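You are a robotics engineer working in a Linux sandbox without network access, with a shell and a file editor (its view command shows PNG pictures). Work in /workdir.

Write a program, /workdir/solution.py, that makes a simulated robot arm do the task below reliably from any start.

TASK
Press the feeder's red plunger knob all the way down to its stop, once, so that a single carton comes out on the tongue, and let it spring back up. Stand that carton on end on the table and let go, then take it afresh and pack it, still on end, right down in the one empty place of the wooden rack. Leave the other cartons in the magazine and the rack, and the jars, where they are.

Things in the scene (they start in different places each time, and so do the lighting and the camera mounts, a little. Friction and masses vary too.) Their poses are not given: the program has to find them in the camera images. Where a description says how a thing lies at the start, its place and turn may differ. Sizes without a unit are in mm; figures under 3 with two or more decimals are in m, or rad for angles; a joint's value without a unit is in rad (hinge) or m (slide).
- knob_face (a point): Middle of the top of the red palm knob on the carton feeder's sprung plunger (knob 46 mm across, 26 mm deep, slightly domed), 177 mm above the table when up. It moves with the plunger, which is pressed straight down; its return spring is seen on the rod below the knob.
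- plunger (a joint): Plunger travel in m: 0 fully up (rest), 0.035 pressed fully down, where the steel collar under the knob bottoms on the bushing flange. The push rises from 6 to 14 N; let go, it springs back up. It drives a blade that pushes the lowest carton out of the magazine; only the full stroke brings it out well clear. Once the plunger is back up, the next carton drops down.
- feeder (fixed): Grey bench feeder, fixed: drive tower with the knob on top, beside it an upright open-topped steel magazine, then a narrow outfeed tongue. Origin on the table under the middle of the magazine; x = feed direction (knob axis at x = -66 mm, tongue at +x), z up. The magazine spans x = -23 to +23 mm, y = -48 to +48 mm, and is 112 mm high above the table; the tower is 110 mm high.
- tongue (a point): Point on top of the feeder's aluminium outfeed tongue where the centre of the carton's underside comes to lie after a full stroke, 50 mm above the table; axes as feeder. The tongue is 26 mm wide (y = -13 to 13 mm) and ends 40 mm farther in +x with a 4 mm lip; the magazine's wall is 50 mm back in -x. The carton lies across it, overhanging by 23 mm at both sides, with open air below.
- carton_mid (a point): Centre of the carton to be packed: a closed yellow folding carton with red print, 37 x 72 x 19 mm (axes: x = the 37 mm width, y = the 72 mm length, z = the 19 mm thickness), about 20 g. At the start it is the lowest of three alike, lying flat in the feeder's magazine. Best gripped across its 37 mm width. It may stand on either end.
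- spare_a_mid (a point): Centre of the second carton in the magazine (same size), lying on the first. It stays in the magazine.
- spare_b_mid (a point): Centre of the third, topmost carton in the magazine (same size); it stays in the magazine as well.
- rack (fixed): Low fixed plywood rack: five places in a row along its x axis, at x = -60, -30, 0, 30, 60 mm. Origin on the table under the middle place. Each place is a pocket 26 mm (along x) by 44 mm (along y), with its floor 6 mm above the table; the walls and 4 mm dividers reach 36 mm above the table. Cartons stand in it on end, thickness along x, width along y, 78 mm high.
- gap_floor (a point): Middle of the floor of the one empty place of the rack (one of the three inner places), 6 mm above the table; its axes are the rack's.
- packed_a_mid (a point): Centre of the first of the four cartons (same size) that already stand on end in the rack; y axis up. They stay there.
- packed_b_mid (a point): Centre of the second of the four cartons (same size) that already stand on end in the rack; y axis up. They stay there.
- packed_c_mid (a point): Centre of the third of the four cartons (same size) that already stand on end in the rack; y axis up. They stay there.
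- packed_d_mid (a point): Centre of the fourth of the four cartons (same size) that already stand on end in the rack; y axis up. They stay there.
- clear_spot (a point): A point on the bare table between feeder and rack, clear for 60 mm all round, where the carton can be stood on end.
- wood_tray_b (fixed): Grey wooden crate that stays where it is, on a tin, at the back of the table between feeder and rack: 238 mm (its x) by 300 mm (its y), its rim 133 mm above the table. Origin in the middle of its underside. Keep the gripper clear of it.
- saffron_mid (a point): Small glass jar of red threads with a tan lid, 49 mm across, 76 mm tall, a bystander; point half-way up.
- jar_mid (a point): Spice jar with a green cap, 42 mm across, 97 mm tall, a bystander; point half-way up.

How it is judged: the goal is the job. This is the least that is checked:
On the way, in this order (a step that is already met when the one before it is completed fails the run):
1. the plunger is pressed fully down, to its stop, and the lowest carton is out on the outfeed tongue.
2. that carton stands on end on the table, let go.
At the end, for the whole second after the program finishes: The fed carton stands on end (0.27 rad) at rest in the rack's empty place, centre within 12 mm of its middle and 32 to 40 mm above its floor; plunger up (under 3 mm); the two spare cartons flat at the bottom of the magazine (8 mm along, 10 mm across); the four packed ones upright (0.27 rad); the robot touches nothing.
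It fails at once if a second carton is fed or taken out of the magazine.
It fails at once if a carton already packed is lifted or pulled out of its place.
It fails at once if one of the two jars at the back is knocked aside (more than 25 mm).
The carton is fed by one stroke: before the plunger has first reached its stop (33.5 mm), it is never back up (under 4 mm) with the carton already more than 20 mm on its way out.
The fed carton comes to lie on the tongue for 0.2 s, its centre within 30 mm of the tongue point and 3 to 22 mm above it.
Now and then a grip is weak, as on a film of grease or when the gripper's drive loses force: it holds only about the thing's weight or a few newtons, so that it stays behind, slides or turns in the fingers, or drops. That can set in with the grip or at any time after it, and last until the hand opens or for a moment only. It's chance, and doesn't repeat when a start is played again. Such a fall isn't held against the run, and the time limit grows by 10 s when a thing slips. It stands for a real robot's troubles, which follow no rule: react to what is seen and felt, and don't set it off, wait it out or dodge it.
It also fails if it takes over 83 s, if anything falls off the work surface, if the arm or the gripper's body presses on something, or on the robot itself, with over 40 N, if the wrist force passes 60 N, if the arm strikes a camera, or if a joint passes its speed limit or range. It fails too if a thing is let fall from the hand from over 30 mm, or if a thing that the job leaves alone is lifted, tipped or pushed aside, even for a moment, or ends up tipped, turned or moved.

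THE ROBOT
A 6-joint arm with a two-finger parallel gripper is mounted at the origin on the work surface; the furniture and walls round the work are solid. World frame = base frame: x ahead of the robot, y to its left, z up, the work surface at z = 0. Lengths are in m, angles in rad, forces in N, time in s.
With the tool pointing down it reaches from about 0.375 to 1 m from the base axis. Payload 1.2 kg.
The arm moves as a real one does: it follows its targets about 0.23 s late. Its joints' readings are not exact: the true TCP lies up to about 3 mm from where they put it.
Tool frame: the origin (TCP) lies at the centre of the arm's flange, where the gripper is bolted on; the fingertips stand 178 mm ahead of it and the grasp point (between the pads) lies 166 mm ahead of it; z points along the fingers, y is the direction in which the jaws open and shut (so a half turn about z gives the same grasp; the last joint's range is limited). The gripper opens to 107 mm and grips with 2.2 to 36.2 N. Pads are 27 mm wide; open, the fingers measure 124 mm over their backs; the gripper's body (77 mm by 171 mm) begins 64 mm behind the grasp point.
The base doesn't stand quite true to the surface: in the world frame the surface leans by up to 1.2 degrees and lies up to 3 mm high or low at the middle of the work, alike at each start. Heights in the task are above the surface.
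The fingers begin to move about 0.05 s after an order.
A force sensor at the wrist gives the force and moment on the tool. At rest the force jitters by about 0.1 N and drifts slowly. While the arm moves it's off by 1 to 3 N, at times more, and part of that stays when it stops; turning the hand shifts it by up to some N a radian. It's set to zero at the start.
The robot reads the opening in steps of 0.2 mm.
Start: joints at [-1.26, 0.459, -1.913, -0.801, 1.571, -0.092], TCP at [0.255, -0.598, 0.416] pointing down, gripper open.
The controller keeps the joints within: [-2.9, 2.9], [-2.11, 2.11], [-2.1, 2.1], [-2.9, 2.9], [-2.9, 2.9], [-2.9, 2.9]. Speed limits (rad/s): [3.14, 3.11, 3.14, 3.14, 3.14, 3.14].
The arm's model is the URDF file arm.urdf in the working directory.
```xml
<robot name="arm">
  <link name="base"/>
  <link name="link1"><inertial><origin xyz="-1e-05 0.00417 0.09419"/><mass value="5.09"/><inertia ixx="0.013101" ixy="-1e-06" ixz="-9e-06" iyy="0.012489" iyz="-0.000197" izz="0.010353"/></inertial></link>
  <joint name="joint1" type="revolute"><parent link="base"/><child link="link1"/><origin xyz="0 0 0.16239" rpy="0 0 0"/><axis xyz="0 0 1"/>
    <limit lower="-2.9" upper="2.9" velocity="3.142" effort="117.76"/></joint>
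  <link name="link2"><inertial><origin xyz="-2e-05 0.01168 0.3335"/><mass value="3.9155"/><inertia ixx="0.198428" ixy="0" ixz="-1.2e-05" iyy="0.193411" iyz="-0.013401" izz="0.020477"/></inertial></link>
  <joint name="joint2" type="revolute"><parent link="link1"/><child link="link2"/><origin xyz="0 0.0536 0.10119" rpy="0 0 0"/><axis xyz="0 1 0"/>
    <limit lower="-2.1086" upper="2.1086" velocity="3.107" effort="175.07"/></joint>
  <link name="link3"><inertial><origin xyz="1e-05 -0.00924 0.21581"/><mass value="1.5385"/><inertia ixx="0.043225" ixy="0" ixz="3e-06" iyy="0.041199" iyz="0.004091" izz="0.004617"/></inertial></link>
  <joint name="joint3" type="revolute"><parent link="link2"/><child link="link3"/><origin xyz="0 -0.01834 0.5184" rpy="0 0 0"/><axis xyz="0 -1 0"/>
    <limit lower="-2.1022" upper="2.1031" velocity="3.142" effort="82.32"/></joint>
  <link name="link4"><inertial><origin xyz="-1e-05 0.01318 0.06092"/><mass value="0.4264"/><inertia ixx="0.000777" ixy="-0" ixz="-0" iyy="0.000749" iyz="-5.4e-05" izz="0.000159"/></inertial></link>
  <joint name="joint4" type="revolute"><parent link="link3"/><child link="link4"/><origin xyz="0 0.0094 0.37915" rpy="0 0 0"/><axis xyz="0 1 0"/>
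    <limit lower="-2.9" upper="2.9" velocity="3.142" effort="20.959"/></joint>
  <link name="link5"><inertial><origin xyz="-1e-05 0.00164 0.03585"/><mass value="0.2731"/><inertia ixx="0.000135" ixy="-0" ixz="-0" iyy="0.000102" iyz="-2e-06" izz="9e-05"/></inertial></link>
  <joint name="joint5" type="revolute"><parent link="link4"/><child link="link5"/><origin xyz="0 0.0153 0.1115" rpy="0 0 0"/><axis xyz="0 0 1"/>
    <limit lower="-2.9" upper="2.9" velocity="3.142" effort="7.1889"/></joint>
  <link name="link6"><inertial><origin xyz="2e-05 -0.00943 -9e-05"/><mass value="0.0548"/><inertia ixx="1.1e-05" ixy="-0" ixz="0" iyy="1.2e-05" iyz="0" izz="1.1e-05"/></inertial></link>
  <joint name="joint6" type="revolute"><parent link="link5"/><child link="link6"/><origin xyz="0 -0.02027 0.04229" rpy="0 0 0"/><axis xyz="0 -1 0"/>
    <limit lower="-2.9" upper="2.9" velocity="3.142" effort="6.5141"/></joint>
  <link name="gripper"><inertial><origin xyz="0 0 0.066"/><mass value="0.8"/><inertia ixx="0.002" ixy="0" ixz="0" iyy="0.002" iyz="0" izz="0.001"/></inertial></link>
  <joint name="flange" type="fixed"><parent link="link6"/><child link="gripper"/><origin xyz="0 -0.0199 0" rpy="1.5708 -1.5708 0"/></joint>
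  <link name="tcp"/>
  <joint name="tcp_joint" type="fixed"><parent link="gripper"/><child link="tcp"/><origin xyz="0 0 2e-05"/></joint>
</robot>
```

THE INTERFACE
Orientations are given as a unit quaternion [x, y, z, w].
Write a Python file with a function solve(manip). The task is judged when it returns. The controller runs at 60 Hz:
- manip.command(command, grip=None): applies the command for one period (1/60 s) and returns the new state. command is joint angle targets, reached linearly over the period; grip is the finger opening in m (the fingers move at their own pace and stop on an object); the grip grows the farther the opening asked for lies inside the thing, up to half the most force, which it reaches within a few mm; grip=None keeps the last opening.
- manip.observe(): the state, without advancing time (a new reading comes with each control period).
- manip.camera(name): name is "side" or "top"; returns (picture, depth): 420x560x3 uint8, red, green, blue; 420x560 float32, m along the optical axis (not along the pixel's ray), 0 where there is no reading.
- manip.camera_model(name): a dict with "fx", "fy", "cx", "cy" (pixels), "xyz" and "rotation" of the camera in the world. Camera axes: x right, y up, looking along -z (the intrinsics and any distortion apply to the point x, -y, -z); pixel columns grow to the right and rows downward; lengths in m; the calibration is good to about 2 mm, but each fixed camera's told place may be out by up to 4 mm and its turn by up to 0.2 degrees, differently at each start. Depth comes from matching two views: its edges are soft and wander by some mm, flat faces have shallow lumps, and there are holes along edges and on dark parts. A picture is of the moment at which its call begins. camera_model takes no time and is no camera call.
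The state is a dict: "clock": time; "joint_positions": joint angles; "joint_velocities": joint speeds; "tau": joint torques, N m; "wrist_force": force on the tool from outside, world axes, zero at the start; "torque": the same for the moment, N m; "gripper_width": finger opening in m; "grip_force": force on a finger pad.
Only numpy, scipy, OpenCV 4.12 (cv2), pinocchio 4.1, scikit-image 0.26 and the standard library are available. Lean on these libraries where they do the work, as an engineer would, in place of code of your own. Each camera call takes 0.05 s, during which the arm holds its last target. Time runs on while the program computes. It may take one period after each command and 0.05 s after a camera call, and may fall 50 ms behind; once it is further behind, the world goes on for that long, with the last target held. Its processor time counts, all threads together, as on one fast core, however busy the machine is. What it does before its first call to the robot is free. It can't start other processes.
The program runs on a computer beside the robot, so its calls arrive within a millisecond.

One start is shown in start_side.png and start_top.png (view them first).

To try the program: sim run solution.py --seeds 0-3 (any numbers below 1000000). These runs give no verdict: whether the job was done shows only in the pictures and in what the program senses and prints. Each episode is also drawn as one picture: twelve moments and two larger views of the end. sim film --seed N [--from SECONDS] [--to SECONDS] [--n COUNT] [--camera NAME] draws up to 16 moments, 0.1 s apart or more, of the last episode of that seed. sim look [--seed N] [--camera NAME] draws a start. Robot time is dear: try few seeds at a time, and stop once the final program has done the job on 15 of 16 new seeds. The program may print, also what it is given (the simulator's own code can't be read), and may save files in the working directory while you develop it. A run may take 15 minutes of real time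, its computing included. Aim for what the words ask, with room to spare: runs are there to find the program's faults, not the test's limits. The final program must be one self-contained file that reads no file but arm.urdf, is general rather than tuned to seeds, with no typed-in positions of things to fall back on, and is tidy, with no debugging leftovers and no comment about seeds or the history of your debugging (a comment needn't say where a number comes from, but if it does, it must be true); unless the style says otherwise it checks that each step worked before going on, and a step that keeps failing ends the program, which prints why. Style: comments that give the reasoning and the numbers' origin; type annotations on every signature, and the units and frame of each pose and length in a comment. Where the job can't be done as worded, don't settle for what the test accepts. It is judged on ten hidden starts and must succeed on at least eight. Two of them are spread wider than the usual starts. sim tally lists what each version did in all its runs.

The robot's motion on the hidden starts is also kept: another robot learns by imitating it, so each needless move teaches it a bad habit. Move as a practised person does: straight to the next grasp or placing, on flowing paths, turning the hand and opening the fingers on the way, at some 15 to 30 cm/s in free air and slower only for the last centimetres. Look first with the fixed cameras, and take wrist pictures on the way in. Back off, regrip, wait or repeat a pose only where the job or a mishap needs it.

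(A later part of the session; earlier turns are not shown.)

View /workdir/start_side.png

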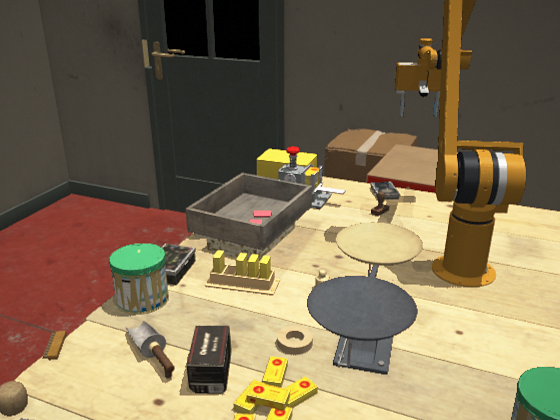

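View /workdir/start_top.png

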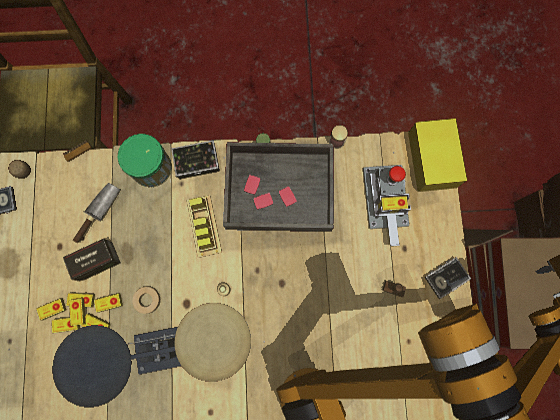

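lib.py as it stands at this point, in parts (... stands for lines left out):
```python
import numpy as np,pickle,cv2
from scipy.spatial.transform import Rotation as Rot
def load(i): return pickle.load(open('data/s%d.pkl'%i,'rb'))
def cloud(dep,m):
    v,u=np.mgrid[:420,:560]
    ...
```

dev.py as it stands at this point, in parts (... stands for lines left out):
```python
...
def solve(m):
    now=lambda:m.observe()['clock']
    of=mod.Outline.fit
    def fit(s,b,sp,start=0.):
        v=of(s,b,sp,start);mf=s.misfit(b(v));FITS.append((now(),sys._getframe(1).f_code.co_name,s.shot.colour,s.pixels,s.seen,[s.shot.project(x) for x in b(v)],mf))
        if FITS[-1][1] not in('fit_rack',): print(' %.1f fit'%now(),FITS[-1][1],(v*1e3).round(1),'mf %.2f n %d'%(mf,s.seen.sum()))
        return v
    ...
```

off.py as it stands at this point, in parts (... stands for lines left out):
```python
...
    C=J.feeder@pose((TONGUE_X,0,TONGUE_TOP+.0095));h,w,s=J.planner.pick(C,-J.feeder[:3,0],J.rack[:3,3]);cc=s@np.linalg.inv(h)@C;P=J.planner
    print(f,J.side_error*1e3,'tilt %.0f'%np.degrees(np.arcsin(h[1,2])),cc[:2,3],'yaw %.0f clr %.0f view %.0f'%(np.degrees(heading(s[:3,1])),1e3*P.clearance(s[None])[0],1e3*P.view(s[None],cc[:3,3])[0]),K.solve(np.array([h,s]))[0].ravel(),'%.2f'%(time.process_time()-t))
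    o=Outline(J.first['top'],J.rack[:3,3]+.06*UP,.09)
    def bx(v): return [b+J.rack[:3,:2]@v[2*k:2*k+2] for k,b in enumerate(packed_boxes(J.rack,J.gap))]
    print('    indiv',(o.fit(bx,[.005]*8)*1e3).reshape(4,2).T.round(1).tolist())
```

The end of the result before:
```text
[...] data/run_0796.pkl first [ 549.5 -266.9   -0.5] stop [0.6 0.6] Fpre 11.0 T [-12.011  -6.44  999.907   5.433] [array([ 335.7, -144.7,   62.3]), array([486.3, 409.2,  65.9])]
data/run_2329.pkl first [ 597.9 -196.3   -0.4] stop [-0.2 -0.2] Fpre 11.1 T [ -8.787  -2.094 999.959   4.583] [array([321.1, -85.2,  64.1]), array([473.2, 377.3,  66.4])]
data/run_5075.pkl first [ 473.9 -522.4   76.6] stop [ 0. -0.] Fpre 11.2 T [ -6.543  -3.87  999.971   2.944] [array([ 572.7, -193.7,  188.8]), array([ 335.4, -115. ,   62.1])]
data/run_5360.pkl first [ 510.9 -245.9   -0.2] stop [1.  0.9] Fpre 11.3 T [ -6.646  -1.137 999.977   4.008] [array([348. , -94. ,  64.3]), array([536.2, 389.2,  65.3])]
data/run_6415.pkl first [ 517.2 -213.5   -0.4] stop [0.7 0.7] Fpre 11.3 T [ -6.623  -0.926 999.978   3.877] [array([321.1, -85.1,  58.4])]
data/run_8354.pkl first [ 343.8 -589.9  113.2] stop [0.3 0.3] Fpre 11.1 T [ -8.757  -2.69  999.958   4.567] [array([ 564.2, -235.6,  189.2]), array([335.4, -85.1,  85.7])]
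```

```bash
cd /workdir; python show.py 0575 2329 0796; sim film --seed 4 --from 7.2 --to 12 --n 12 --camera side
```

View /workdir/pics/a.png

```text
picture: /workdir/pics/part_0_4.png
```

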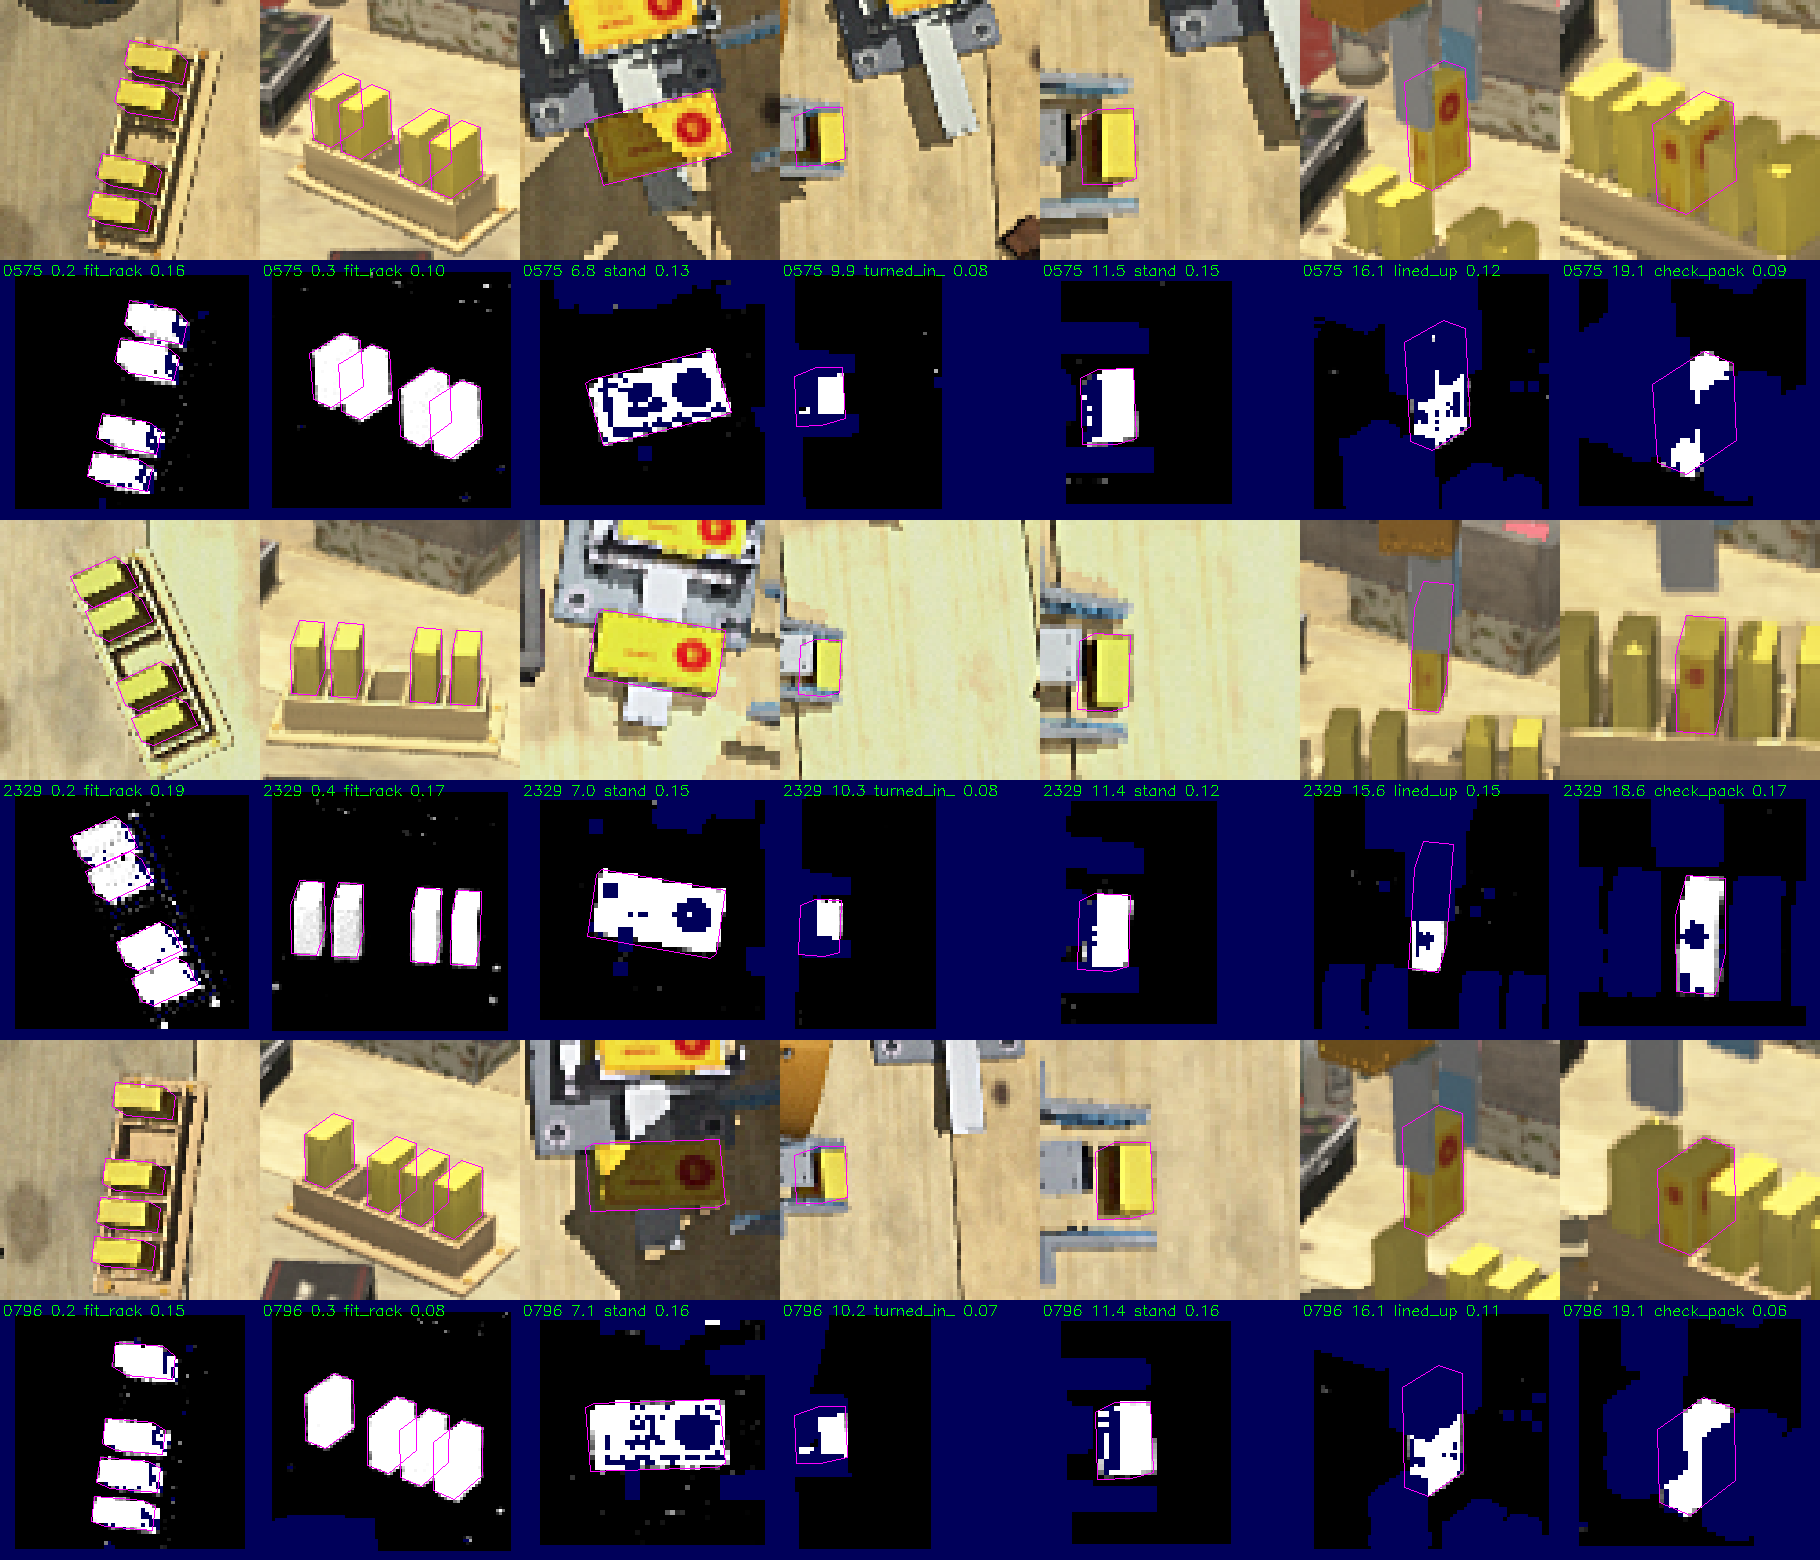

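```bash
cd /workdir; python - <<'E'
s=open('solution.py').read()
def rep(a,b):
    global s
    assert s.count(a)==1,a
    s=s.replace(a,b)
def between(a,b,new):
    global s
    assert s.count(a)==1,a
    i=s.index(a);j=s.index(b,i);s=s[:i]+new+s[j:]

# ---- vision
between("    def rough(self","    def misfit(self",'''    def shading(self, boxes: Sequence[Array]) -> Array:
        """Drawn less seen amount of yellow, with tops and sides each in their best shade."""
        tops = [box[np.argsort(box[:, 2])[4:]] for box in boxes]
        faces = np.column_stack([self.drawn(boxes), self.drawn(tops)]).astype(float)
        shades = np.linalg.solve(faces.T @ faces + 0.1 * np.eye(2), faces.T @ self.amount)
        return faces @ shades - self.amount

''')
between("    def fit(self","def carton_box(",'''    def fit(self, boxes: Callable[[Array], Sequence[Array]], spread: Any, start: Any = 0.0,
            shaded: bool = False) -> Array:
        """The values for which boxes(values) best cover the yellow. Each is expected within its
        `spread` (m or rad) of zero, which settles what the picture leaves open. `shaded` also
        uses the bright tops of standing cartons, whose sides are too dark from above."""
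        spread = np.asarray(spread, float)

        def residuals(scaled: Array, blur: float, with_shades: bool) -> Array:
            now = boxes((scaled - 10) * spread)
            parts = [self.drawn(now, blur) - self.seen, 0.5 * (scaled - 10)]
            return np.concatenate(parts + ([2 * self.shading(now)] if with_shades else []))

        scaled = 10 + start / spread  # kept away from zero, as the solver's steps are relative
        for stage in ((3.0, False), (1.5, shaded)):  # wide edges first draw the boxes in from afar
            scaled = optimize.leastsq(residuals, scaled, stage, epsfcn=1e-6, ftol=1e-3, xtol=1e-4,
                                      maxfev=10 * (len(spread) + 1), factor=0.1, full_output=True)[0]
        return (scaled - 10) * spread


''')
rep('''def find_table(''','''def slid(held: Array, values: Array) -> Array:
    """A carton pose in the hand frame, pivoted on the pads by values[3] (rad) and shifted by
    values[:3] (m, hand frame)."""
    return pose(values[:3], turn((0, 1, 0), values[3])) @ held


def find_table(''')
rep('''                    & (np.hypot(points[:, 0], points[:, 1]) < 0.8)]''','''                    & (points[:, 0] < 0.8) & (np.abs(points[:, 1]) < 0.45)]  # where the arm works''')
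between("def packed_boxes(","def find_rack(",'''def showing(shot: Shot, rack: Array, x: float, higher: float = 0.0) -> Array:
    """Corners (m) of what the shot can see of a carton at `x` (m, rack frame), its top `higher`
    (m) than a seated one's. The view goes a little way down the 3.5 mm of play round it."""
    sight = shot.camera[:3, 3] - rack[:3, 3]
    foot = RACK_WALL - 0.0035 * min(sight[2] / np.hypot(*sight[:2]), 3.0)
    return place(rack, grid((x - CARTON[2] / 2, x + CARTON[2] / 2), (-CARTON[0] / 2, CARTON[0] / 2),
                            (foot, RACK_TOP + higher)))


def packed_boxes(shot: Shot, rack: Array, gap: int) -> list[Array]:
    """Corners (m) of what the shot can see of the four packed cartons."""
    return [showing(shot, rack, x) for x in np.delete(PLACES, gap)]


def fit_rack(shot: Shot, rack: Array, gap: int, spread: Any, shaded: bool) -> tuple[Array, float]:
    """Rack pose as this shot shows it, within `spread` (x, y in m, yaw) of `rack`; the misfit."""
    outline = Outline(shot, rack[:3, 3] + 0.06 * UP, 0.09)
    values = outline.fit(lambda v: packed_boxes(shot, nudged(rack, *v), gap), spread, shaded=shaded)
    rack = nudged(rack, *values)
    return rack, outline.misfit(packed_boxes(shot, rack, gap))


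''')
rep("packed_boxes(rack, i)","packed_boxes(top, rack, i)")
rep("gap, (0.01, 0.01, 0.1)), gap))","gap, (0.01, 0.01, 0.1), True), gap))")

# ---- planner
between("    def view(self","    def arc(self",'''    def view(self, hands: Array, targets: Array) -> Array:
        """How far (m) the arm and the gripper's body keep from the top camera's line to each
        target (m), at each hand pose."""
        _, centres, radii = self.kinematics.solve(hands)
        body = place(hands, grid([0], (-0.06, 0, 0.06), (-0.095, -0.135)))
        centres, radii = np.hstack([centres, body]), np.append(radii, [0.032] * body.shape[1])
        across = np.cross(centres - self.eye, unit(targets - self.eye)[..., None, :])
        return (np.linalg.norm(across, axis=-1) - radii).min(1)

''')
rep('''leave: Array, arrive: Array, extra: Array) -> Array:
        """Hand poses on the shortest clear curve that sets out along `leave` and comes in along
        `arrive`. `extra` points (m, hand frame) must keep clear too. Curves bow towards the
        base for choice: a carton that slips there falls on free table."""''','''arrive: Array, extra: Array, laden: bool) -> Array:
        """Hand poses on the shortest clear curve that sets out upwards and comes in along
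        `arrive`. `extra` points (m, hand frame) must keep clear too. If `laden`, it keeps over
        open table where it can, so that a carton that slips can be got at again."""''')
rep("first * leave","first * UP")
rep('''        return paths[np.argmin(lengths + 5 * (self.AMPLE - clear).sum(1))]''','''        cost = lengths + 5 * (self.AMPLE - clear).sum(1)
        if laden:
            cost += 8 * np.maximum(0.08 - self.space.distance(curves * (1, 1, 0)), 0).mean(1)
        return paths[np.argmin(cost)]''')
rep("(0, 0.03, 0.06, 0.1, -0.04)","(0, 0.02, 0.04, 0.07, 0.1, -0.04)")
between("    def grips(self","    def lay(self",'''    def grip_cost(self, hand: Array, size: float, carton: Array) -> float:
        """Cost (m; infinite if it won't do) of taking a carton across `size` (m) at a hand pose."""
        both = np.array([hand, hand @ pose(-0.04 * UP)])  # and on the way in
        tips = self.space.distance(place(both, finger_points(size + JAW_PLAY))).min()
        clear = min(self.clearance(both).min(), tips + 0.008)  # the map blurs the tongue by as much
        if clear < 0.003:
            return np.inf
        return 15 * (self.AMPLE - clear) + 0.3 * (self.view(both[1:], carton[:3, 3])[0] < 0.03)

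    def grips(self, carton: Array, jaw_now: Array, by_end: bool) -> list[tuple[float, Array, float]]:
        """Grips on a lying carton, best first: cost (m), hand pose and the size gripped (m).

        `by_end` the hand leans over one end, so that after the quarter turn that stands the
        carton up it leans the other way instead of lying flat on the table. Otherwise it takes
        the carton by the middle, crosswise or lengthwise, merely to move it."""
        across = 0 if abs(carton[2, 0]) < abs(carton[2, 2]) else 2
        leans = (20, 30, 37, 45, 55) if by_end else (0, 15, 30)
        found = []
        for axis, flip, end, degrees in itertools.product((across,) if by_end else (across, 1),
                                                          (1, -1), (1, -1), leans):
            jaw = flip * carton[:3, axis] * np.copysign(1, carton[:3, axis] @ jaw_now)
            outward = end * carton[:3, across if axis == 1 else 1]
            axes = hand_axes(jaw, np.radians(degrees) * np.sign(np.cross(jaw, UP) @ outward))
            # 22 mm along and 5 mm up keep the fingertips off the tongue, which ends 13 mm along.
            hand = pose(carton[:3, 3] + 0.022 * by_end * outward + 0.005 * UP, axes)
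            lowest = place(hand, finger_points(CARTON[axis] + JAW_PLAY))[:, 2].min()
            hand = shifted(hand, max(0.004 - lowest, 0) * UP)
            cost = (self.grip_cost(hand, CARTON[axis], carton) + 0.4 * (flip < 0)
                    + 0.01 * abs(degrees - 38 * by_end))
            if cost < np.inf:
                found.append((cost, hand, CARTON[axis]))
        return sorted(found, key=lambda grip: grip[0])

    def pick(self, carton: Array, jaw_now: Array, onward: Array) -> tuple[Array, float, Array]:
        """Hand pose to take a lying carton in, the size gripped (m), and the hand pose to set it
        down in: on end if any grip allows that, else as it lies, where there is more room."""
        for by_end, put in ((True, self.stand), (False, self.lay)):
            plans = []
            for cost, hand, size in self.grips(carton, jaw_now, by_end):
                down, more = put(np.linalg.inv(hand) @ carton, hand, onward)
                if more < np.inf:
                    plans.append((cost + more, hand, size, down))
                if len(plans) == 2:
                    break
            if plans:
                return min(plans, key=lambda plan: plan[0])[1:]
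        raise Failure("the carton lies where the gripper cannot get at it")

''')
between("    def upright(self","\n\n# ------",'''    def packing(self, carton: Array, seated: Array, start: Array) -> tuple[Array, Array]:
        """Hand poses to take a standing carton by its top, coming from the hand pose `start`, and
        to seat it at the pose `seated`. The hand points straight down if it can; over a far
        rack joint 4 runs out of range unless it leans outwards a little."""
        best: tuple[float, Array, Array] = (np.inf, start, start)
        for flip, flip_seat, degrees in itertools.product((0, np.pi), (0, np.pi), (0, 8, -8, 15, -15, 22, -22)):
            hands = np.array([
                pose(at[:3, 3] + TOP_GRIP * UP,
                     hand_axes(turn(UP, heading(at[:3, 0]) + half)[:, 0], np.radians(degrees)))
                for at, half in ((carton, flip), (seated, flip_seat))])
            hands = np.vstack([hands, shifted(hands, (HOVER + 0.015) * UP)])
            clear = self.clearance(hands)
            turning = np.abs(np.diff(self.kinematics.solve(np.array([start, *hands[:2]]))[0][:, 5])).sum()
            cost = 15 * (self.AMPLE - clear[:2]).sum() + 0.015 * abs(degrees) + 0.3 * turning
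            if clear.min() > -0.003 and cost < best[0]:
                best = cost, hands[0], hands[1]
        if best[0] == np.inf:
            raise Failure("no grip reaches both the standing carton and the empty place")
        return best[1:]
''')
rep('''UP = np.array''','''HOVER = RACK_TOP - RACK_FLOOR + 0.02  # m over its seat at which a carton clears its neighbours well
UP = np.array''')

# ---- motion
between("    def route(self","    def follow(self",'''    def paced(self, joints: Array, speed: float) -> Array:
        """A path of joint angles resampled to one row a period, the grasp point going at `speed`
        (m/s) or as near to it as the limits on turning allow."""
        if not self.kinematics.in_range(joints, 0.005).all():
            raise Failure("a move would take a joint out of its range")
        hands = np.array([self.kinematics.hand(row) for row in joints])
        turns = Rotation.from_matrix(hands[:, :3, :3])
        times = np.max([np.linalg.norm(np.diff(hands[:, :3, 3], axis=0), axis=1) / speed,
                        (turns[1:] * turns[:-1].inv()).magnitude() / TURN_RATE,
                        np.abs(np.diff(joints, axis=0)).max(1) / JOINT_RATE], 0)
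        clock = np.append(0, np.cumsum(times))
        ticks = np.linspace(0, clock[-1], max(round(clock[-1] / PERIOD), 1) + 1)[1:]
        return np.column_stack([np.interp(ticks, clock, column) for column in joints.T])

    def route(self, legs: Sequence[Leg], start: Array) -> Array:
        """Joint angles, one row a period, along the legs from the joint angles `start`."""
        rows, last = [start[None]], self.kinematics.hand(start)
        for hands, speed in legs:
            if hands.ndim == 2:
                u = np.linspace(0, 1, 16)[:, None]
                hands = pose((1 - u) * last[:3, 3] + u * hands[:3, 3], turning(last, hands, u))
            rows.append(self.paced(self.kinematics.solve(hands)[0], speed))
            last = hands[-1]
        return np.vstack(rows)

''')
rep('''        swing = Rotation.from_matrix(start[:3, :3].T @ goal[:3, :3]).as_rotvec()
        rotations = start[:3, :3] @ Rotation.from_rotvec(u * u * (3 - 2 * u) * swing).as_matrix()
''','')
rep("pose(curves, rotations)","pose(curves, turning(start, goal, u * u * (3 - 2 * u)))")
rep('''def shifted(''','''def turning(start: Array, goal: Array, shares: Array) -> Array:
    """Rotations at these shares (N, 1) of the shortest turn from one pose to another."""
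    swing = Rotation.from_matrix(start[:3, :3].T @ goal[:3, :3]).as_rotvec()
    return start[:3, :3] @ Rotation.from_rotvec(shares * swing).as_matrix()


def shifted(''')
rep("            turning = np.abs","            twist = np.abs");rep("0.3 * turning","0.3 * twist")
between("    @staticmethod\n    def in_range","\n\n# ------",'''    def fold(self, start: Array, end: Array) -> Array:
        """Joint angles from `start` to `end` with the wrist folding over. The hand has to swing
        out level and back for that; its middle keeps to a smooth curve that ends downwards."""
        def middle(joints: Array) -> Array:
            return place(self.hand(joints), -0.1 * UP[None])[0]

        def miss(arm: Array, wrist: Array, point: Array) -> Array:
            return middle(np.append(arm, wrist)) - point

        a, b = middle(start), middle(end)
        rows = [start]
        for u in np.linspace(0, 1, 41)[1:]:
            point = (1 - u)**2 * a + 2 * u * (1 - u) * (b + 0.05 * UP) + u**2 * b
            wrist = start[3:] + u * (1 + u - u * u) * (end - start)[3:]
            rows.append(np.append(optimize.root(miss, rows[-1][:3], (wrist, point)).x, wrist))
        return np.array(rows)

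    @staticmethod
    def in_range(joints: Array, margin: float = 0.04) -> Array:
        """Whether the joint angles keep `margin` (rad) from their limits."""
        return (np.abs(joints) < JOINT_RANGE - margin).all(-1)
''')
rep('''        good = self.kinematics.in_range(joints)
''','''        # Near joint 5's zero a small move of the hand would whirl the wrist round.
        good = self.kinematics.in_range(joints) & (np.abs(np.sin(joints[:, 4])) > 0.34)
''')

# ---- job
rep('''        side_rack = fit_rack(side, self.rack, self.gap, (0.02, 0.02, 0.002))[0]
''','''        side_rack = fit_rack(side, self.rack, self.gap, (0.02, 0.02, 0.0002), False)[0]
''')
rep('''let go

    def look''','''let go
        self.rise = 0.0  # m that the hand must go straight up before it goes anywhere else

    def look''')
between("    def outline(self","    def pocket(",'''    def outline(self, name: str, centre: Array, radius: float) -> Outline:
        """A fresh look at what is newly yellow within `radius` (m) of `centre` (m)."""
        hand, opening = self.robot.hand(), self.robot.state["gripper_width"]
        boxes = finger_boxes(opening) + [corners((0.052, 0.171, 0.1)) - 0.116 * UP]
        return Outline(self.look(name), centre, radius, self.first[name], [place(hand, b) for b in boxes])

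''')
between("    def pocket(","    def run(",'''    def seated(self) -> Array:
        """Pose of the carton when it stands in the middle of the empty place."""
        centre = place(self.rack, np.array([[PLACES[self.gap], 0, RACK_FLOOR + CARTON[1] / 2]]))[0]
        return pose(centre - self.top_error, on_end(heading(self.rack[:3, 1])))

''')
rep('''fingers, and press it to its stop with their tips.

        The wrist folds over on the way, which only a move in joint space can do."""''','''fingers, and press it to its stop with their tips."""''')
rep("shifted(touch, 0.06 * UP)[None]","shifted(touch, 0.05 * UP)[None]")
rep("if self.kinematics.in_range(above):","if self.kinematics.in_range(above, 0.08):")
between("        ease = ","        # The knob's height",'''        swing = robot.paced(self.kinematics.fold(robot.target, above), CRUISE)
''')
between("    def reach(self","    def carry(",'''    def check_plunger(self) -> None:
        """See that the knob has sprung back: more red where it is when up than when down."""
        shot = self.look("side")
        spots = place(self.feeder, np.array([[KNOB_X, 0, KNOB_TOP - 0.01 - z] for z in (0, STROKE)]))
        up, down = (is_red(shot.colour[row - 5:row + 6, column - 8:column + 9]).sum()
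                    for column, row in shot.project(spots).round().astype(int))
        if down > up + 10:
            raise Failure("the plunger has not sprung back up")

    def reach(self, goal: Array, arrive: Array, opening: float, last: Sequence[Leg] = (),
              **options: Any) -> None:
        """With an empty hand: up and over to the hand pose `goal`, coming in along `arrive`,
        the fingers going to `opening` (m) once they are clear; then on along the `last` legs."""
        rise, self.rise = self.rise, 0.0
        lifted = shifted(self.robot.aim(), rise * UP)
        path = self.planner.arc(lifted, goal, arrive, finger_points(opening), laden=False)
        self.robot.move((lifted, 1.3 * NEAR), (path, CRUISE), *last, opening=opening,
                        after=1.7 * rise / NEAR, **options)

''')
rep('''# the stop gauges the table
''','''# the stop gauges the table
        self.rise = STROKE + 0.008
''')
rep("arc(lifted, goal, UP, -UP, load)","arc(lifted, goal, -UP, load, laden=True)")
rep('''    red, green, blue = np.moveaxis(top.colour.astype(np.float32), -1, 0)
    is_red = (red > 70) & (np.maximum(green, blue) < 0.45 * red)
''','')
rep("blobs(is_red & grown","blobs(is_red(top.colour) & grown")
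rep('''def blobs(''','''def is_red(colour: Array) -> Array:
    """Mask of the pixels with the knob's colour."""
    return (colour[..., 0] > 70) & (colour[..., 1:].max(-1) < 0.45 * colour[..., 0])


def blobs(''')
rep('''            raise Mishap("the carton is not where it should lie")
''','''            raise Mishap("the carton is not where it should lie")
        self.check_plunger()
''')
rep("(0.006, 0.006, 0.03))","(0.006, 0.006, 0.03), shaded=True)")
between("    def turned_in_hand(","    def insert(",'''    def turned_in_hand(self, held: Array) -> Array | None:
        """The carton's pose in the hand frame if the top camera shows it is no longer `held`."""
        hand = self.robot.hand()
        outline = self.outline("top", hand[:3, 3], 0.08)

        def boxes(values: Array) -> list[Array]:
            return carton_box(hand @ slid(held, values))

        def badness(values: Array) -> float:
            return outline.misfit(boxes(values)) + 8 * float(np.linalg.norm(values[:3]))

        unturned = outline.fit(boxes, (0.005, 0.005, 0.005, 0.01))
        if badness(unturned) < 0.2:
            return None
        starts = sorted(grid([0], [0], [0], np.radians(np.arange(-120, 121, 15))), key=badness)
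        best = min((outline.fit(boxes, (0.005, 0.005, 0.005, 1.0), start) for start in starts[:3]), key=badness)
        # Up to 0.12 rad the carton settles on its end by itself; 11 mm may be the camera's error.
        turned = abs(best[3]) > 0.12 and badness(best) < badness(unturned) - 0.05
        if outline.misfit(boxes(best)) < 0.5 and (turned or np.linalg.norm(best[:3]) > 0.011):
            return slid(held, best * (1, 0, 1, 1))
        return None

    def pack(self, carton: Array) -> None:
        """Take the standing carton from above and put it down in the empty place."""
        robot, width = self.robot, CARTON[0]
        start = robot.aim()
        grip, seat = self.planner.packing(carton, self.seated(), start)
        astride = np.linalg.norm((grip - start)[:3, 3]) < 0.03 and robot.opening > width + 0.02
        if astride and grip[:3, 1] @ start[:3, 1] > 0.95:
            robot.move((grip, NEAR), settle=0.001)  # the open jaws swing up round the carton
        else:
            self.rise = 0.045 if astride else self.rise
            self.reach(shifted(grip, 0.045 * UP), -UP, width + JAW_PLAY, [(grip, 0.7 * NEAR)],
                       settle=0.002, feel_below=grip[2, 3] + 0.03, push=7.0)
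        robot.grip(width)
        held = np.linalg.inv(seat) @ self.seated()  # hand frame
        self.carry(held, shifted(seat, HOVER * UP), 0.02, settle=0.004)
        self.insert(self.lined_up(seat, held))
        robot.release(width + 0.016)
        self.withdraw()
        if not self.seen_packed():
            raise Mishap("the carton is not seen right down in its place")

    def lined_up(self, seat: Array, held: Array) -> Array:
        """The hand pose `seat` corrected for where the side camera sees the carton that should
        be at `held` in the hand frame.

        That camera has just the same error for the carton as for the rack right under it. It
        cannot tell nearer from lower, so the place across the jaws is left to the top one."""
        hand = self.robot.hand()
        outline = self.outline("side", (hand @ held)[:3, 3], 0.075)

        def boxes(values: Array) -> list[Array]:
            return carton_box(hand @ slid(held, values))

        # Little of the carton's length shows, so a pivot is believed only if it fits much better.
        values = min((outline.fit(boxes, (0.005, 0.001, 0.004, pivot)) for pivot in (0.001, 0.3)),
                     key=lambda v: outline.misfit(boxes(v)) + 0.05 * (abs(v[3]) > 0.005))
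        if outline.misfit(boxes(values)) > 0.5:
            print("The side camera has no clear view of the carton; going by the top one and by feel.")
            return seat
        return seat @ held @ np.linalg.inv(slid(held, values))

''')
rep("(shifted(goal, (depth + 0.04) * UP), NEAR), (shifted(goal, (depth + 0.008) * UP), NEAR)]","(shifted(goal, (HOVER - 0.02) * UP), NEAR), (shifted(goal, (depth + 0.008) * UP), NEAR)]")
between("    def is_packed(","    def find_carton(",'''    def withdraw(self) -> None:
        """Lift the open fingers straight up, clear of anything as tall as a packed carton."""
        start = self.robot.aim()
        rise = max(RACK_TOP + 0.05 - start[2, 3], 0.0)
        self.robot.move((shifted(start, rise / 2 * UP), NEAR), (shifted(start, rise * UP), 2 * NEAR), settle=0.01)

    def is_packed(self, carton: Array) -> bool:
        """Whether this carton pose is right down in the empty place, after standing on the table."""
        off = np.linalg.norm((carton - self.seated())[:3, 3])
        return bool(self.stood and abs(carton[2, 1]) > 0.9 and off < 0.009)

    def seen_packed(self) -> bool:
        """Whether the side camera shows a carton in the empty place, level with its neighbours."""
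        rack = shifted(self.rack, -self.top_error)
        outline = self.outline("side", self.seated()[:3, 3] + 0.025 * UP, 0.055)

        def boxes(v: Array) -> list[Array]:
            return [showing(outline.shot, nudged(rack, v[0], v[1], 0), PLACES[self.gap], v[2])]

        values = outline.fit(boxes, (0.003, 0.003, 0.015))
        return outline.misfit(boxes(values)) < 0.4 and abs(values[2]) < 0.006

    def search(self) -> Array:
        """Find the carton's pose, swinging the arm out of the top camera's way if need be."""
        robot = self.robot
        if robot.holding:
            raise Failure("the way is blocked with the carton in the hand")
        robot.opening = max(robot.opening, CARTON[0] + 0.016)
        self.withdraw()
        start = robot.aim()
        if self.stood and np.linalg.norm((start - self.seated())[:2, 3]) < 0.04 and self.seen_packed():
            return self.seated()
        carton = self.find_carton()
        if carton is not None and self.planner.view(start[None], carton[:3, 3])[0] > 0.04:
            return carton

        lost_at = start[:3, 3] * (1, 1, 0)
        bearings = np.radians(np.arange(-75, 76, 7.5))
        spots = np.clip(np.linalg.norm(lost_at), 0.42, 0.52) * turn(UP, bearings)[:, :, 0] + 0.2 * UP
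        jaws = turn(UP, bearings - heading(lost_at) + heading(start[:3, 1]))[:, :, 0]
        views = pose(spots, np.array([hand_axes(jaw) for jaw in jaws]))
        views = views[self.planner.clearance(views, finger_points(CARTON[0] + JAW_PLAY)) > 0.02]
        views = views[np.argsort(np.linalg.norm(views[:, :3, 3] - start[:3, 3], axis=1))]
        # First uncover the table under the hand, then in turn the ground round it.
        for offset in ((0, 0, 0), (0, -0.13, 0), (0, 0.13, 0)):
            patch = lost_at + offset + grid((-0.05, 0.05), (-0.05, 0.05), [0.02])
            open_to = np.all([self.planner.view(views, point) > 0.02 for point in patch], 0)
            if open_to.any():
                self.reach(views[open_to][0], UP, CARTON[0] + JAW_PLAY, settle=0.01)
                carton = self.find_carton()
                if carton is not None:
                    return carton
        raise Failure("the carton is nowhere to be seen")

''')
rep("np.linalg.norm(centre - self.pocket()[:2, 3])","np.linalg.norm(centre - self.seated()[:2, 3])")
open('solution.py','w').write(s)
E
sed -i 's/def fit(s,b,sp,start=0.):/def fit(s,b,sp,start=0.,shaded=False):/; s/of(s,b,sp,start)/of(s,b,sp,start,shaded)/' dev.py
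sed -i 's/packed_boxes(J.rack/packed_boxes(o.shot,J.rack/; /indiv/d' off.py
cat > plan_test.py <<'E'
# offline: move feeder and rack about in the height map and run the whole planning chain
from off import *
rng=np.random.default_rng(int(sys.argv[1]) if len(sys.argv)>1 else 0)
class Kin(Fake):
    def __init__(s,d): s.d=d;s.q=d['s']['joint_positions'].copy();s.f=[s.q.copy()]*2;s.log=[];s.w=.1;s.F=np.zeros(3);s.stop=None
    def observe(s): return dict(clock=len(s.log)/60,joint_positions=s.q,gripper_width=s.w,wrist_force=s.F)
    def command(s,c,g):
        a=np.exp(-1/60/.105);s.f=[a*s.f[0]+(1-a)*c,a*s.f[1]+(1-a)*s.f[0]];s.q=s.f[1];s.log.append(s.q)
        s.F=np.array([0,0,25.*(s.stop is not None and s.stop(s.q))]);return s.observe()
def scene(d,wide=1):
    m=Kin(d);R=Robot(m,Kinematics());J=Job(R);c=J.first['top'].cloud().reshape(-1,3)
    lf=place(np.linalg.inv(J.feeder),c);kf=(lf[:,0]>-.13)&(lf[:,0]<.125)&(abs(lf[:,1])<.065)
    lr=place(np.linalg.inv(J.rack),c);kr=(abs(lr[:,0])<.085)&(abs(lr[:,1])<.04)
    rest=c[~kf&~kr];S0=Space(rest)
    while 1:
        F=pose((.48+.09*rng.uniform(-1,1),-.225+.08*rng.uniform(-1,1),0),turn(UP,np.pi+.55*rng.uniform(-1,1)))
        Rk=pose((.5+.09*rng.uniform(-1,1),.39+.1*rng.uniform(-1,1),0),turn(UP,.65*rng.uniform(-1,1)))
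        pf=place(F,lf[kf&(c[:,2]>.02)]);pr=place(Rk,lr[kr&(c[:,2]>.02)])
        if min(S0.distance(pf).min(),S0.distance(pr).min()-.01)>.012: break
    J.feeder,J.rack=F,Rk;J.gap=rng.integers(1,4);J.planner.space=Space(np.vstack([rest,pf,pr]));return m,R,J
def chain(m,R,J,C,fresh=True):
    P=J.planner;K=J.kinematics;jaw=-J.feeder[:3,0] if fresh else R.aim()[:3,1];g,size,down=P.pick(C,jaw,J.rack[:3,3]);held=np.linalg.inv(g)@C;marks=[]
    if fresh:
        m.stop=lambda q:K.hand(q)[2,3]<.154;J.press(jaw);m.stop=None
    marks.append(len(m.log));J.reach(g@pose(-.04*UP),g[:3,2],size+JAW_PLAY);R.move((g,.07),settle=.002);marks.append(len(m.log))
    J.carry(held,shifted(down,.025*UP),.015,.012);R.move((down,.03),settle=.002);marks.append(len(m.log));c=down@held
    if abs(c[2,1])<.9: return g,down,None,marks,c
    g2,seat=P.packing(c,J.seated(),down);R.move((g2,.1),settle=.001);J.carry(np.linalg.inv(seat)@J.seated(),shifted(seat,HOVER*UP),.02,.004);R.move((seat,.05),settle=.001);J.withdraw();marks.append(len(m.log))
    return g,down,seat,marks,c
if __name__=='__main__':
  for n in range(40):
    d=pickle.load(open('data/s%d.pkl'%(n%8),'rb'));m,R,J=scene(d);K=J.kinematics
    tag='F %s %.0f R %s %.0f'%(J.feeder[:2,3],np.degrees(heading(-J.feeder[:3,0])),J.seated()[:2,3],np.degrees(heading(J.rack[:3,0])))
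    try: g,down,seat,mk,c=chain(m,R,J,J.feeder@pose((TONGUE_X,0,.0595)))
    except Exception as e: print(tag,'FAIL',len(m.log),repr(e));continue
    Q=np.array(m.log);H=np.array([K.hand(q) for q in Q]);v=np.linalg.norm(np.diff(H[:,:3,3],axis=0),axis=1)*60;Fl=H[:,:3,3]-.166*H[:,:3,2];vf=np.linalg.norm(np.diff(Fl,axis=0),axis=1)*60
    cl=[J.planner.clearance(H[a:b]).min()*1e3 for a,b in zip(mk,mk[1:])]
    print(tag,'tilt %.0f'%np.degrees(np.arcsin(g[1,2])),c[:2,3],'lean',None if seat is None else round(np.degrees(np.arccos(-seat[2,2]-1e-9))),'clr',np.round(cl),'v %.2f %.2f qd %.1f'%(v.max(),vf.max(),abs(np.diff(Q,axis=0)).max()*60),np.array(mk)//6/10)
E
export OMP_NUM_THREADS=1; python off.py; python plan_test.py
```

```text
[[ 0.3  0.7 -1.5  2.2 -1.1  0.8]]
data/s0.pkl [-9.051  7.397  0.   ] tilt 43 [ 0.335 -0.09 ] yaw -0 clr 25 view 29 [-0.869  1.16  -1.49   2.564 -2.203  0.822  0.003  0.926 -2.017  1.771 -0.785  1.574] 0.53
data/s1.pkl [ 2.073 -6.704  0.   ] tilt 36 [ 0.32 -0.15] yaw -7 clr 21 view 36 [-0.831  1.164 -1.43   2.7   -1.87   0.421 -0.123  0.975 -2.002  1.746 -0.646  1.584] 0.53
data/s2.pkl [-1.567  8.644  0.   ] tilt 36 [ 0.35 -0.03] yaw 15 clr 22 view 42 [-0.93   1.09  -1.597  2.472 -2.054  0.77   0.232  0.956 -2.03   1.687 -0.646  1.521] 0.49
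data/s3.pkl [ 5.008 -6.298  0.   ] tilt 37 [ 0.335 -0.15 ] yaw -0 clr 25 view 36 [-0.895  1.202 -1.282  2.768 -1.944  0.547 -0.121  0.917 -2.037  1.599 -0.655  1.371] 0.43
data/s4.pkl [2.872 3.224 0.   ] tilt 43 [ 0.32 -0.09] yaw -7 clr 25 view 30 [-0.773  1.161 -1.457  2.557 -2.23   0.887 -0.001  0.968 -2.001  1.872 -0.794  1.753] 0.54
data/s5.pkl [1.784 0.003 0.   ] tilt 44 [ 0.335 -0.06 ] yaw -0 clr 25 view 32 [-0.913  1.163 -1.564  2.597 -2.1    0.624  0.091  0.957 -1.996  1.851 -0.79   1.699] 0.47
data/s6.pkl [ 1.808 -2.625  0.   ] tilt 37 [ 0.335 -0.12 ] yaw -0 clr 25 view 39 [-0.775  1.179 -1.345  2.709 -1.972  0.597 -0.031  0.957 -2.017  1.698 -0.646  1.52 ] 0.50
data/s7.pkl [ 1.548 -2.159  0.   ] tilt 36 [ 0.335 -0.12 ] yaw -0 clr 24 view 36 [-0.936  1.107 -1.564  2.524 -2.018  0.691 -0.031  0.957 -2.017  1.698 -0.646  1.52 ] 0.46
F [ 0.444 -0.237] -30 R [0.403 0.418] 11 tilt 38 [ 0.335 -0.06 ] lean 0 clr [   16.    15. -1000.] v 0.27 0.35 qd 1.2 [ 5.6  8.4 11.6 18.5]
F [ 0.403 -0.18 ] -2 R [0.433 0.363] -9 tilt 45 [ 0.335 -0.03 ] lean 0 clr [25. 25. 25.] v 0.27 0.37 qd 1.2 [ 5.7  8.4 11.5 18.1]
F [ 0.392 -0.156] -16 R [0.484 0.381] 33 tilt 35 [ 0.35 -0.03] lean 0 clr [24. 19. 22.] v 0.27 0.34 qd 1.2 [ 5.7  8.3 11.4 18.3]
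F [ 0.458 -0.253] 4 R [0.528 0.326] -2 tilt 37 [ 0.335 -0.15 ] lean 0 clr [25. 25. 25.] v 0.27 0.36 qd 1.2 [ 5.7  8.2 11.2 18.4]
F [ 0.488 -0.235] 10 R [0.441 0.315] -15 tilt 30 [ 0.38 -0.12] lean 0 clr [24. 24. 24.] v 0.26 0.33 qd 1.4 [ 5.7  8.2 11.8 18.9]
F [ 0.417 -0.208] -21 R [0.541 0.369] 19 tilt 34 [ 0.335 -0.06 ] lean 0 clr [   19.    15. -1000.] v 0.27 0.36 qd 1.2 [ 5.6  8.1 11.2 18.3]
F [ 0.42  -0.283] 8 R [0.517 0.403] 9 tilt 30 [ 0.35 -0.12] lean 0 clr [25. 16. 21.] v 0.27 0.41 qd 1.3 [ 5.7  8.2 11.4 18.8]
F [ 0.423 -0.201] -7 R [0.476 0.441] -2 tilt 37 [ 0.35 -0.09] lean 0 clr [25. 25. 22.] v 0.27 0.34 qd 1.3 [ 5.7  8.3 11.2 18.5]
F [ 0.46 -0.23] -23 R [0.503 0.348] -25 tilt -40 [ 0.335 -0.06 ] lean 0 clr [10. 12. 25.] v 0.27 0.36 qd 1.2 [ 5.6  8.3 11.2 18. ]
F [ 0.45  -0.277] 2 R [0.471 0.365] 4 tilt 37 [ 0.335 -0.15 ] lean 0 clr [25. 25. 25.] v 0.27 0.35 qd 1.3 [ 5.7  8.2 11.2 18.5]
F [ 0.398 -0.236] -29 R [0.464 0.361] -19 tilt -38 [ 0.335 -0.06 ] lean 0 clr [22. 19. -0.] v 0.27 0.37 qd 1.2 [ 5.6  8.2 11.1 17.9]
F [ 0.455 -0.211] 3 R [0.386 0.299] -5 tilt 45 [ 0.335 -0.09 ] lean 0 clr [25. 25. 25.] v 0.27 0.37 qd 1.2 [ 5.7  8.4 11.4 18. ]
F [ 0.43  -0.189] -29 R [0.444 0.36 ] 3 tilt 38 [ 0.335 -0.   ] lean 0 clr [   25.    25. -1000.] v 0.27 0.39 qd 1.2 [ 5.6  8.1 11.3 17.8]
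F [ 0.398 -0.279] -4 R [0.469 0.387] 4 tilt -37 [ 0.335 -0.09 ] lean 0 clr [21. 19. 13.] v 0.27 0.35 qd 1.1 [ 5.7  8.2 11.2 18.3]
F [ 0.408 -0.21 ] -13 R [0.446 0.291] -9 tilt 44 [ 0.335 -0.06 ] lean 0 clr [ 3. 10. 19.] v 0.27 0.37 qd 1.2 [ 5.6  8.1 11.1 17.6]
F [ 0.418 -0.195] -0 R [0.465 0.364] -7 tilt 45 [ 0.335 -0.06 ] lean 0 clr [21. 25. 25.] v 0.27 0.36 qd 1.2 [ 5.7  8.2 11.3 18. ]
F [ 0.401 -0.212] -24 R [0.498 0.297] 20 FAIL 488 Failure('the arm cannot follow any path to the next pose')
F [ 0.474 -0.247] -22 R [0.514 0.298] 11 tilt 34 [ 0.305 -0.18 ] lean 0 clr [   25.    25. -1000.] v 0.27 0.35 qd 1.2 [ 5.6  8.1 11.  18.4]
F [ 0.422 -0.208] -22 R [0.555 0.32 ] -32 tilt 34 [ 0.35 -0.03] lean 0 clr [21. 19. 22.] v 0.27 0.37 qd 1.2 [ 5.6  8.2 11.4 18.3]
F [ 0.439 -0.232] 11 R [0.446 0.326] -11 tilt 36 [ 0.335 -0.12 ] lean 0 clr [25. 25. 24.] v 0.27 0.36 qd 1.2 [ 5.8  8.3 11.2 18.2]
F [ 0.53  -0.293] 29 R [0.475 0.359] -18 tilt -32 [ 0.395 -0.18 ] lean 0 clr [25. 25. 25.] v 0.27 0.33 qd 1.5 [ 5.9  8.4 11.6 18.9]
F [ 0.391 -0.196] 2 R [0.555 0.345] -8 tilt 37 [ 0.335 -0.06 ] lean 0 clr [   25.    15. -1000.] v 0.27 0.38 qd 1.3 [ 5.7  8.2 11.4 18.5]
F [ 0.468 -0.263] 11 R [0.435 0.387] 19 tilt 29 [ 0.35 -0.12] lean 0 clr [24. 19. 21.] v 0.27 0.36 qd 1.3 [ 5.7  8.2 11.3 18.5]
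F [ 0.431 -0.186] -3 R [0.456 0.332] 26 tilt 45 [ 0.335 -0.06 ] lean 0 clr [25. 25. 25.] v 0.26 0.38 qd 1.2 [ 5.7  8.2 11.1 17.9]
F [ 0.454 -0.283] 20 R [0.457 0.396] 1 tilt -34 [ 0.35 -0.12] lean 0 clr [25. 25. 25.] v 0.27 0.34 qd 1.5 [ 5.8  8.3 11.3 18.5]
F [ 0.41  -0.165] -14 R [0.453 0.324] -26 tilt 43 [ 0.335 -0.03 ] lean 0 clr [25. 25. 25.] v 0.27 0.38 qd 1.2 [ 5.7  8.2 11.3 17.8]
F [ 0.424 -0.17 ] -27 R [0.453 0.336] 24 tilt 33 [ 0.35 -0.03] lean 0 clr [25. 24. 22.] v 0.27 0.34 qd 1.2 [ 5.6  8.2 11.4 18. ]
F [ 0.405 -0.207] 14 R [0.438 0.348] 23 tilt 43 [ 0.32 -0.09] lean 0 clr [   25.    24. -1000.] v 0.27 0.38 qd 1.2 [ 5.8  8.6 11.7 18.5]
F [ 0.439 -0.274] 3 R [0.431 0.302] 12 tilt 37 [ 0.335 -0.12 ] lean 0 clr [24. 21. 14.] v 0.27 0.36 qd 1.2 [ 5.7  8.2 11.2 18. ]
F [ 0.407 -0.278] 10 R [0.447 0.298] 7 tilt 36 [ 0.305 -0.18 ] lean 0 clr [    6.    10. -1000.] v 0.27 0.35 qd 1.2 [ 5.7  8.3 11.2 18.3]
F [ 0.406 -0.192] -18 R [0.436 0.37 ] 28 tilt 35 [ 0.35 -0.09] lean 0 clr [25. 21. 17.] v 0.27 0.35 qd 1.2 [ 5.6  8.1 11.1 18. ]
F [ 0.43  -0.169] -28 R [0.467 0.475] 10 tilt 32 [ 0.35 -0.03] lean 0 clr [25. 25. 21.] v 0.27 0.35 qd 1.2 [ 5.6  8.1 11.3 18.5]
F [ 0.463 -0.283] 24 R [0.53  0.352] -15 tilt -33 [ 0.35 -0.12] lean 0 clr [25. 25. 25.] v 0.27 0.34 qd 1.4 [ 5.8  8.4 11.5 18.7]
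F [ 0.408 -0.189] 11 R [0.387 0.364] 7 tilt 44 [ 0.335 -0.03 ] lean 0 clr [25. 25. 25.] v 0.27 0.39 qd 1.2 [ 5.8  8.3 11.3 17.9]
F [ 0.417 -0.195] 8 R [0.464 0.418] -31 tilt 44 [ 0.335 -0.06 ] lean 0 clr [   25.    24. -1000.] v 0.27 0.39 qd 1.2 [ 5.8  8.4 11.5 18.5]
F [ 0.397 -0.251] 10 R [0.51  0.319] 10 tilt 36 [ 0.335 -0.12 ] lean 0 clr [12. 21. 24.] v 0.27 0.35 qd 1.2 [ 5.7  8.2 11.4 18.4]
F [ 0.445 -0.283] 16 R [0.547 0.291] -22 tilt 29 [ 0.335 -0.15 ] lean 0 clr [22. 21. 12.] v 0.27 0.35 qd 1.3 [ 5.8  8.5 11.5 18.9]
F [ 0.394 -0.197] 7 R [0.464 0.315] 28 tilt 45 [ 0.335 -0.06 ] lean 0 clr [16. 25. 22.] v 0.26 0.38 qd 1.2 [ 5.7  8.3 11.5 18.3]
F [ 0.402 -0.284] 21 R [0.503 0.403] -20 tilt 28 [ 0.35 -0.12] lean 0 clr [25. 17. 21.] v 0.27 0.41 qd 1.3 [ 5.8  8.2 11.5 18.9]
F [ 0.405 -0.201] -11 R [0.454 0.309] -10 tilt 36 [ 0.35 -0.03] lean 0 clr [25. 25. 19.] v 0.27 0.38 qd 1.3 [ 5.7  8.3 11.5 18. ]
```

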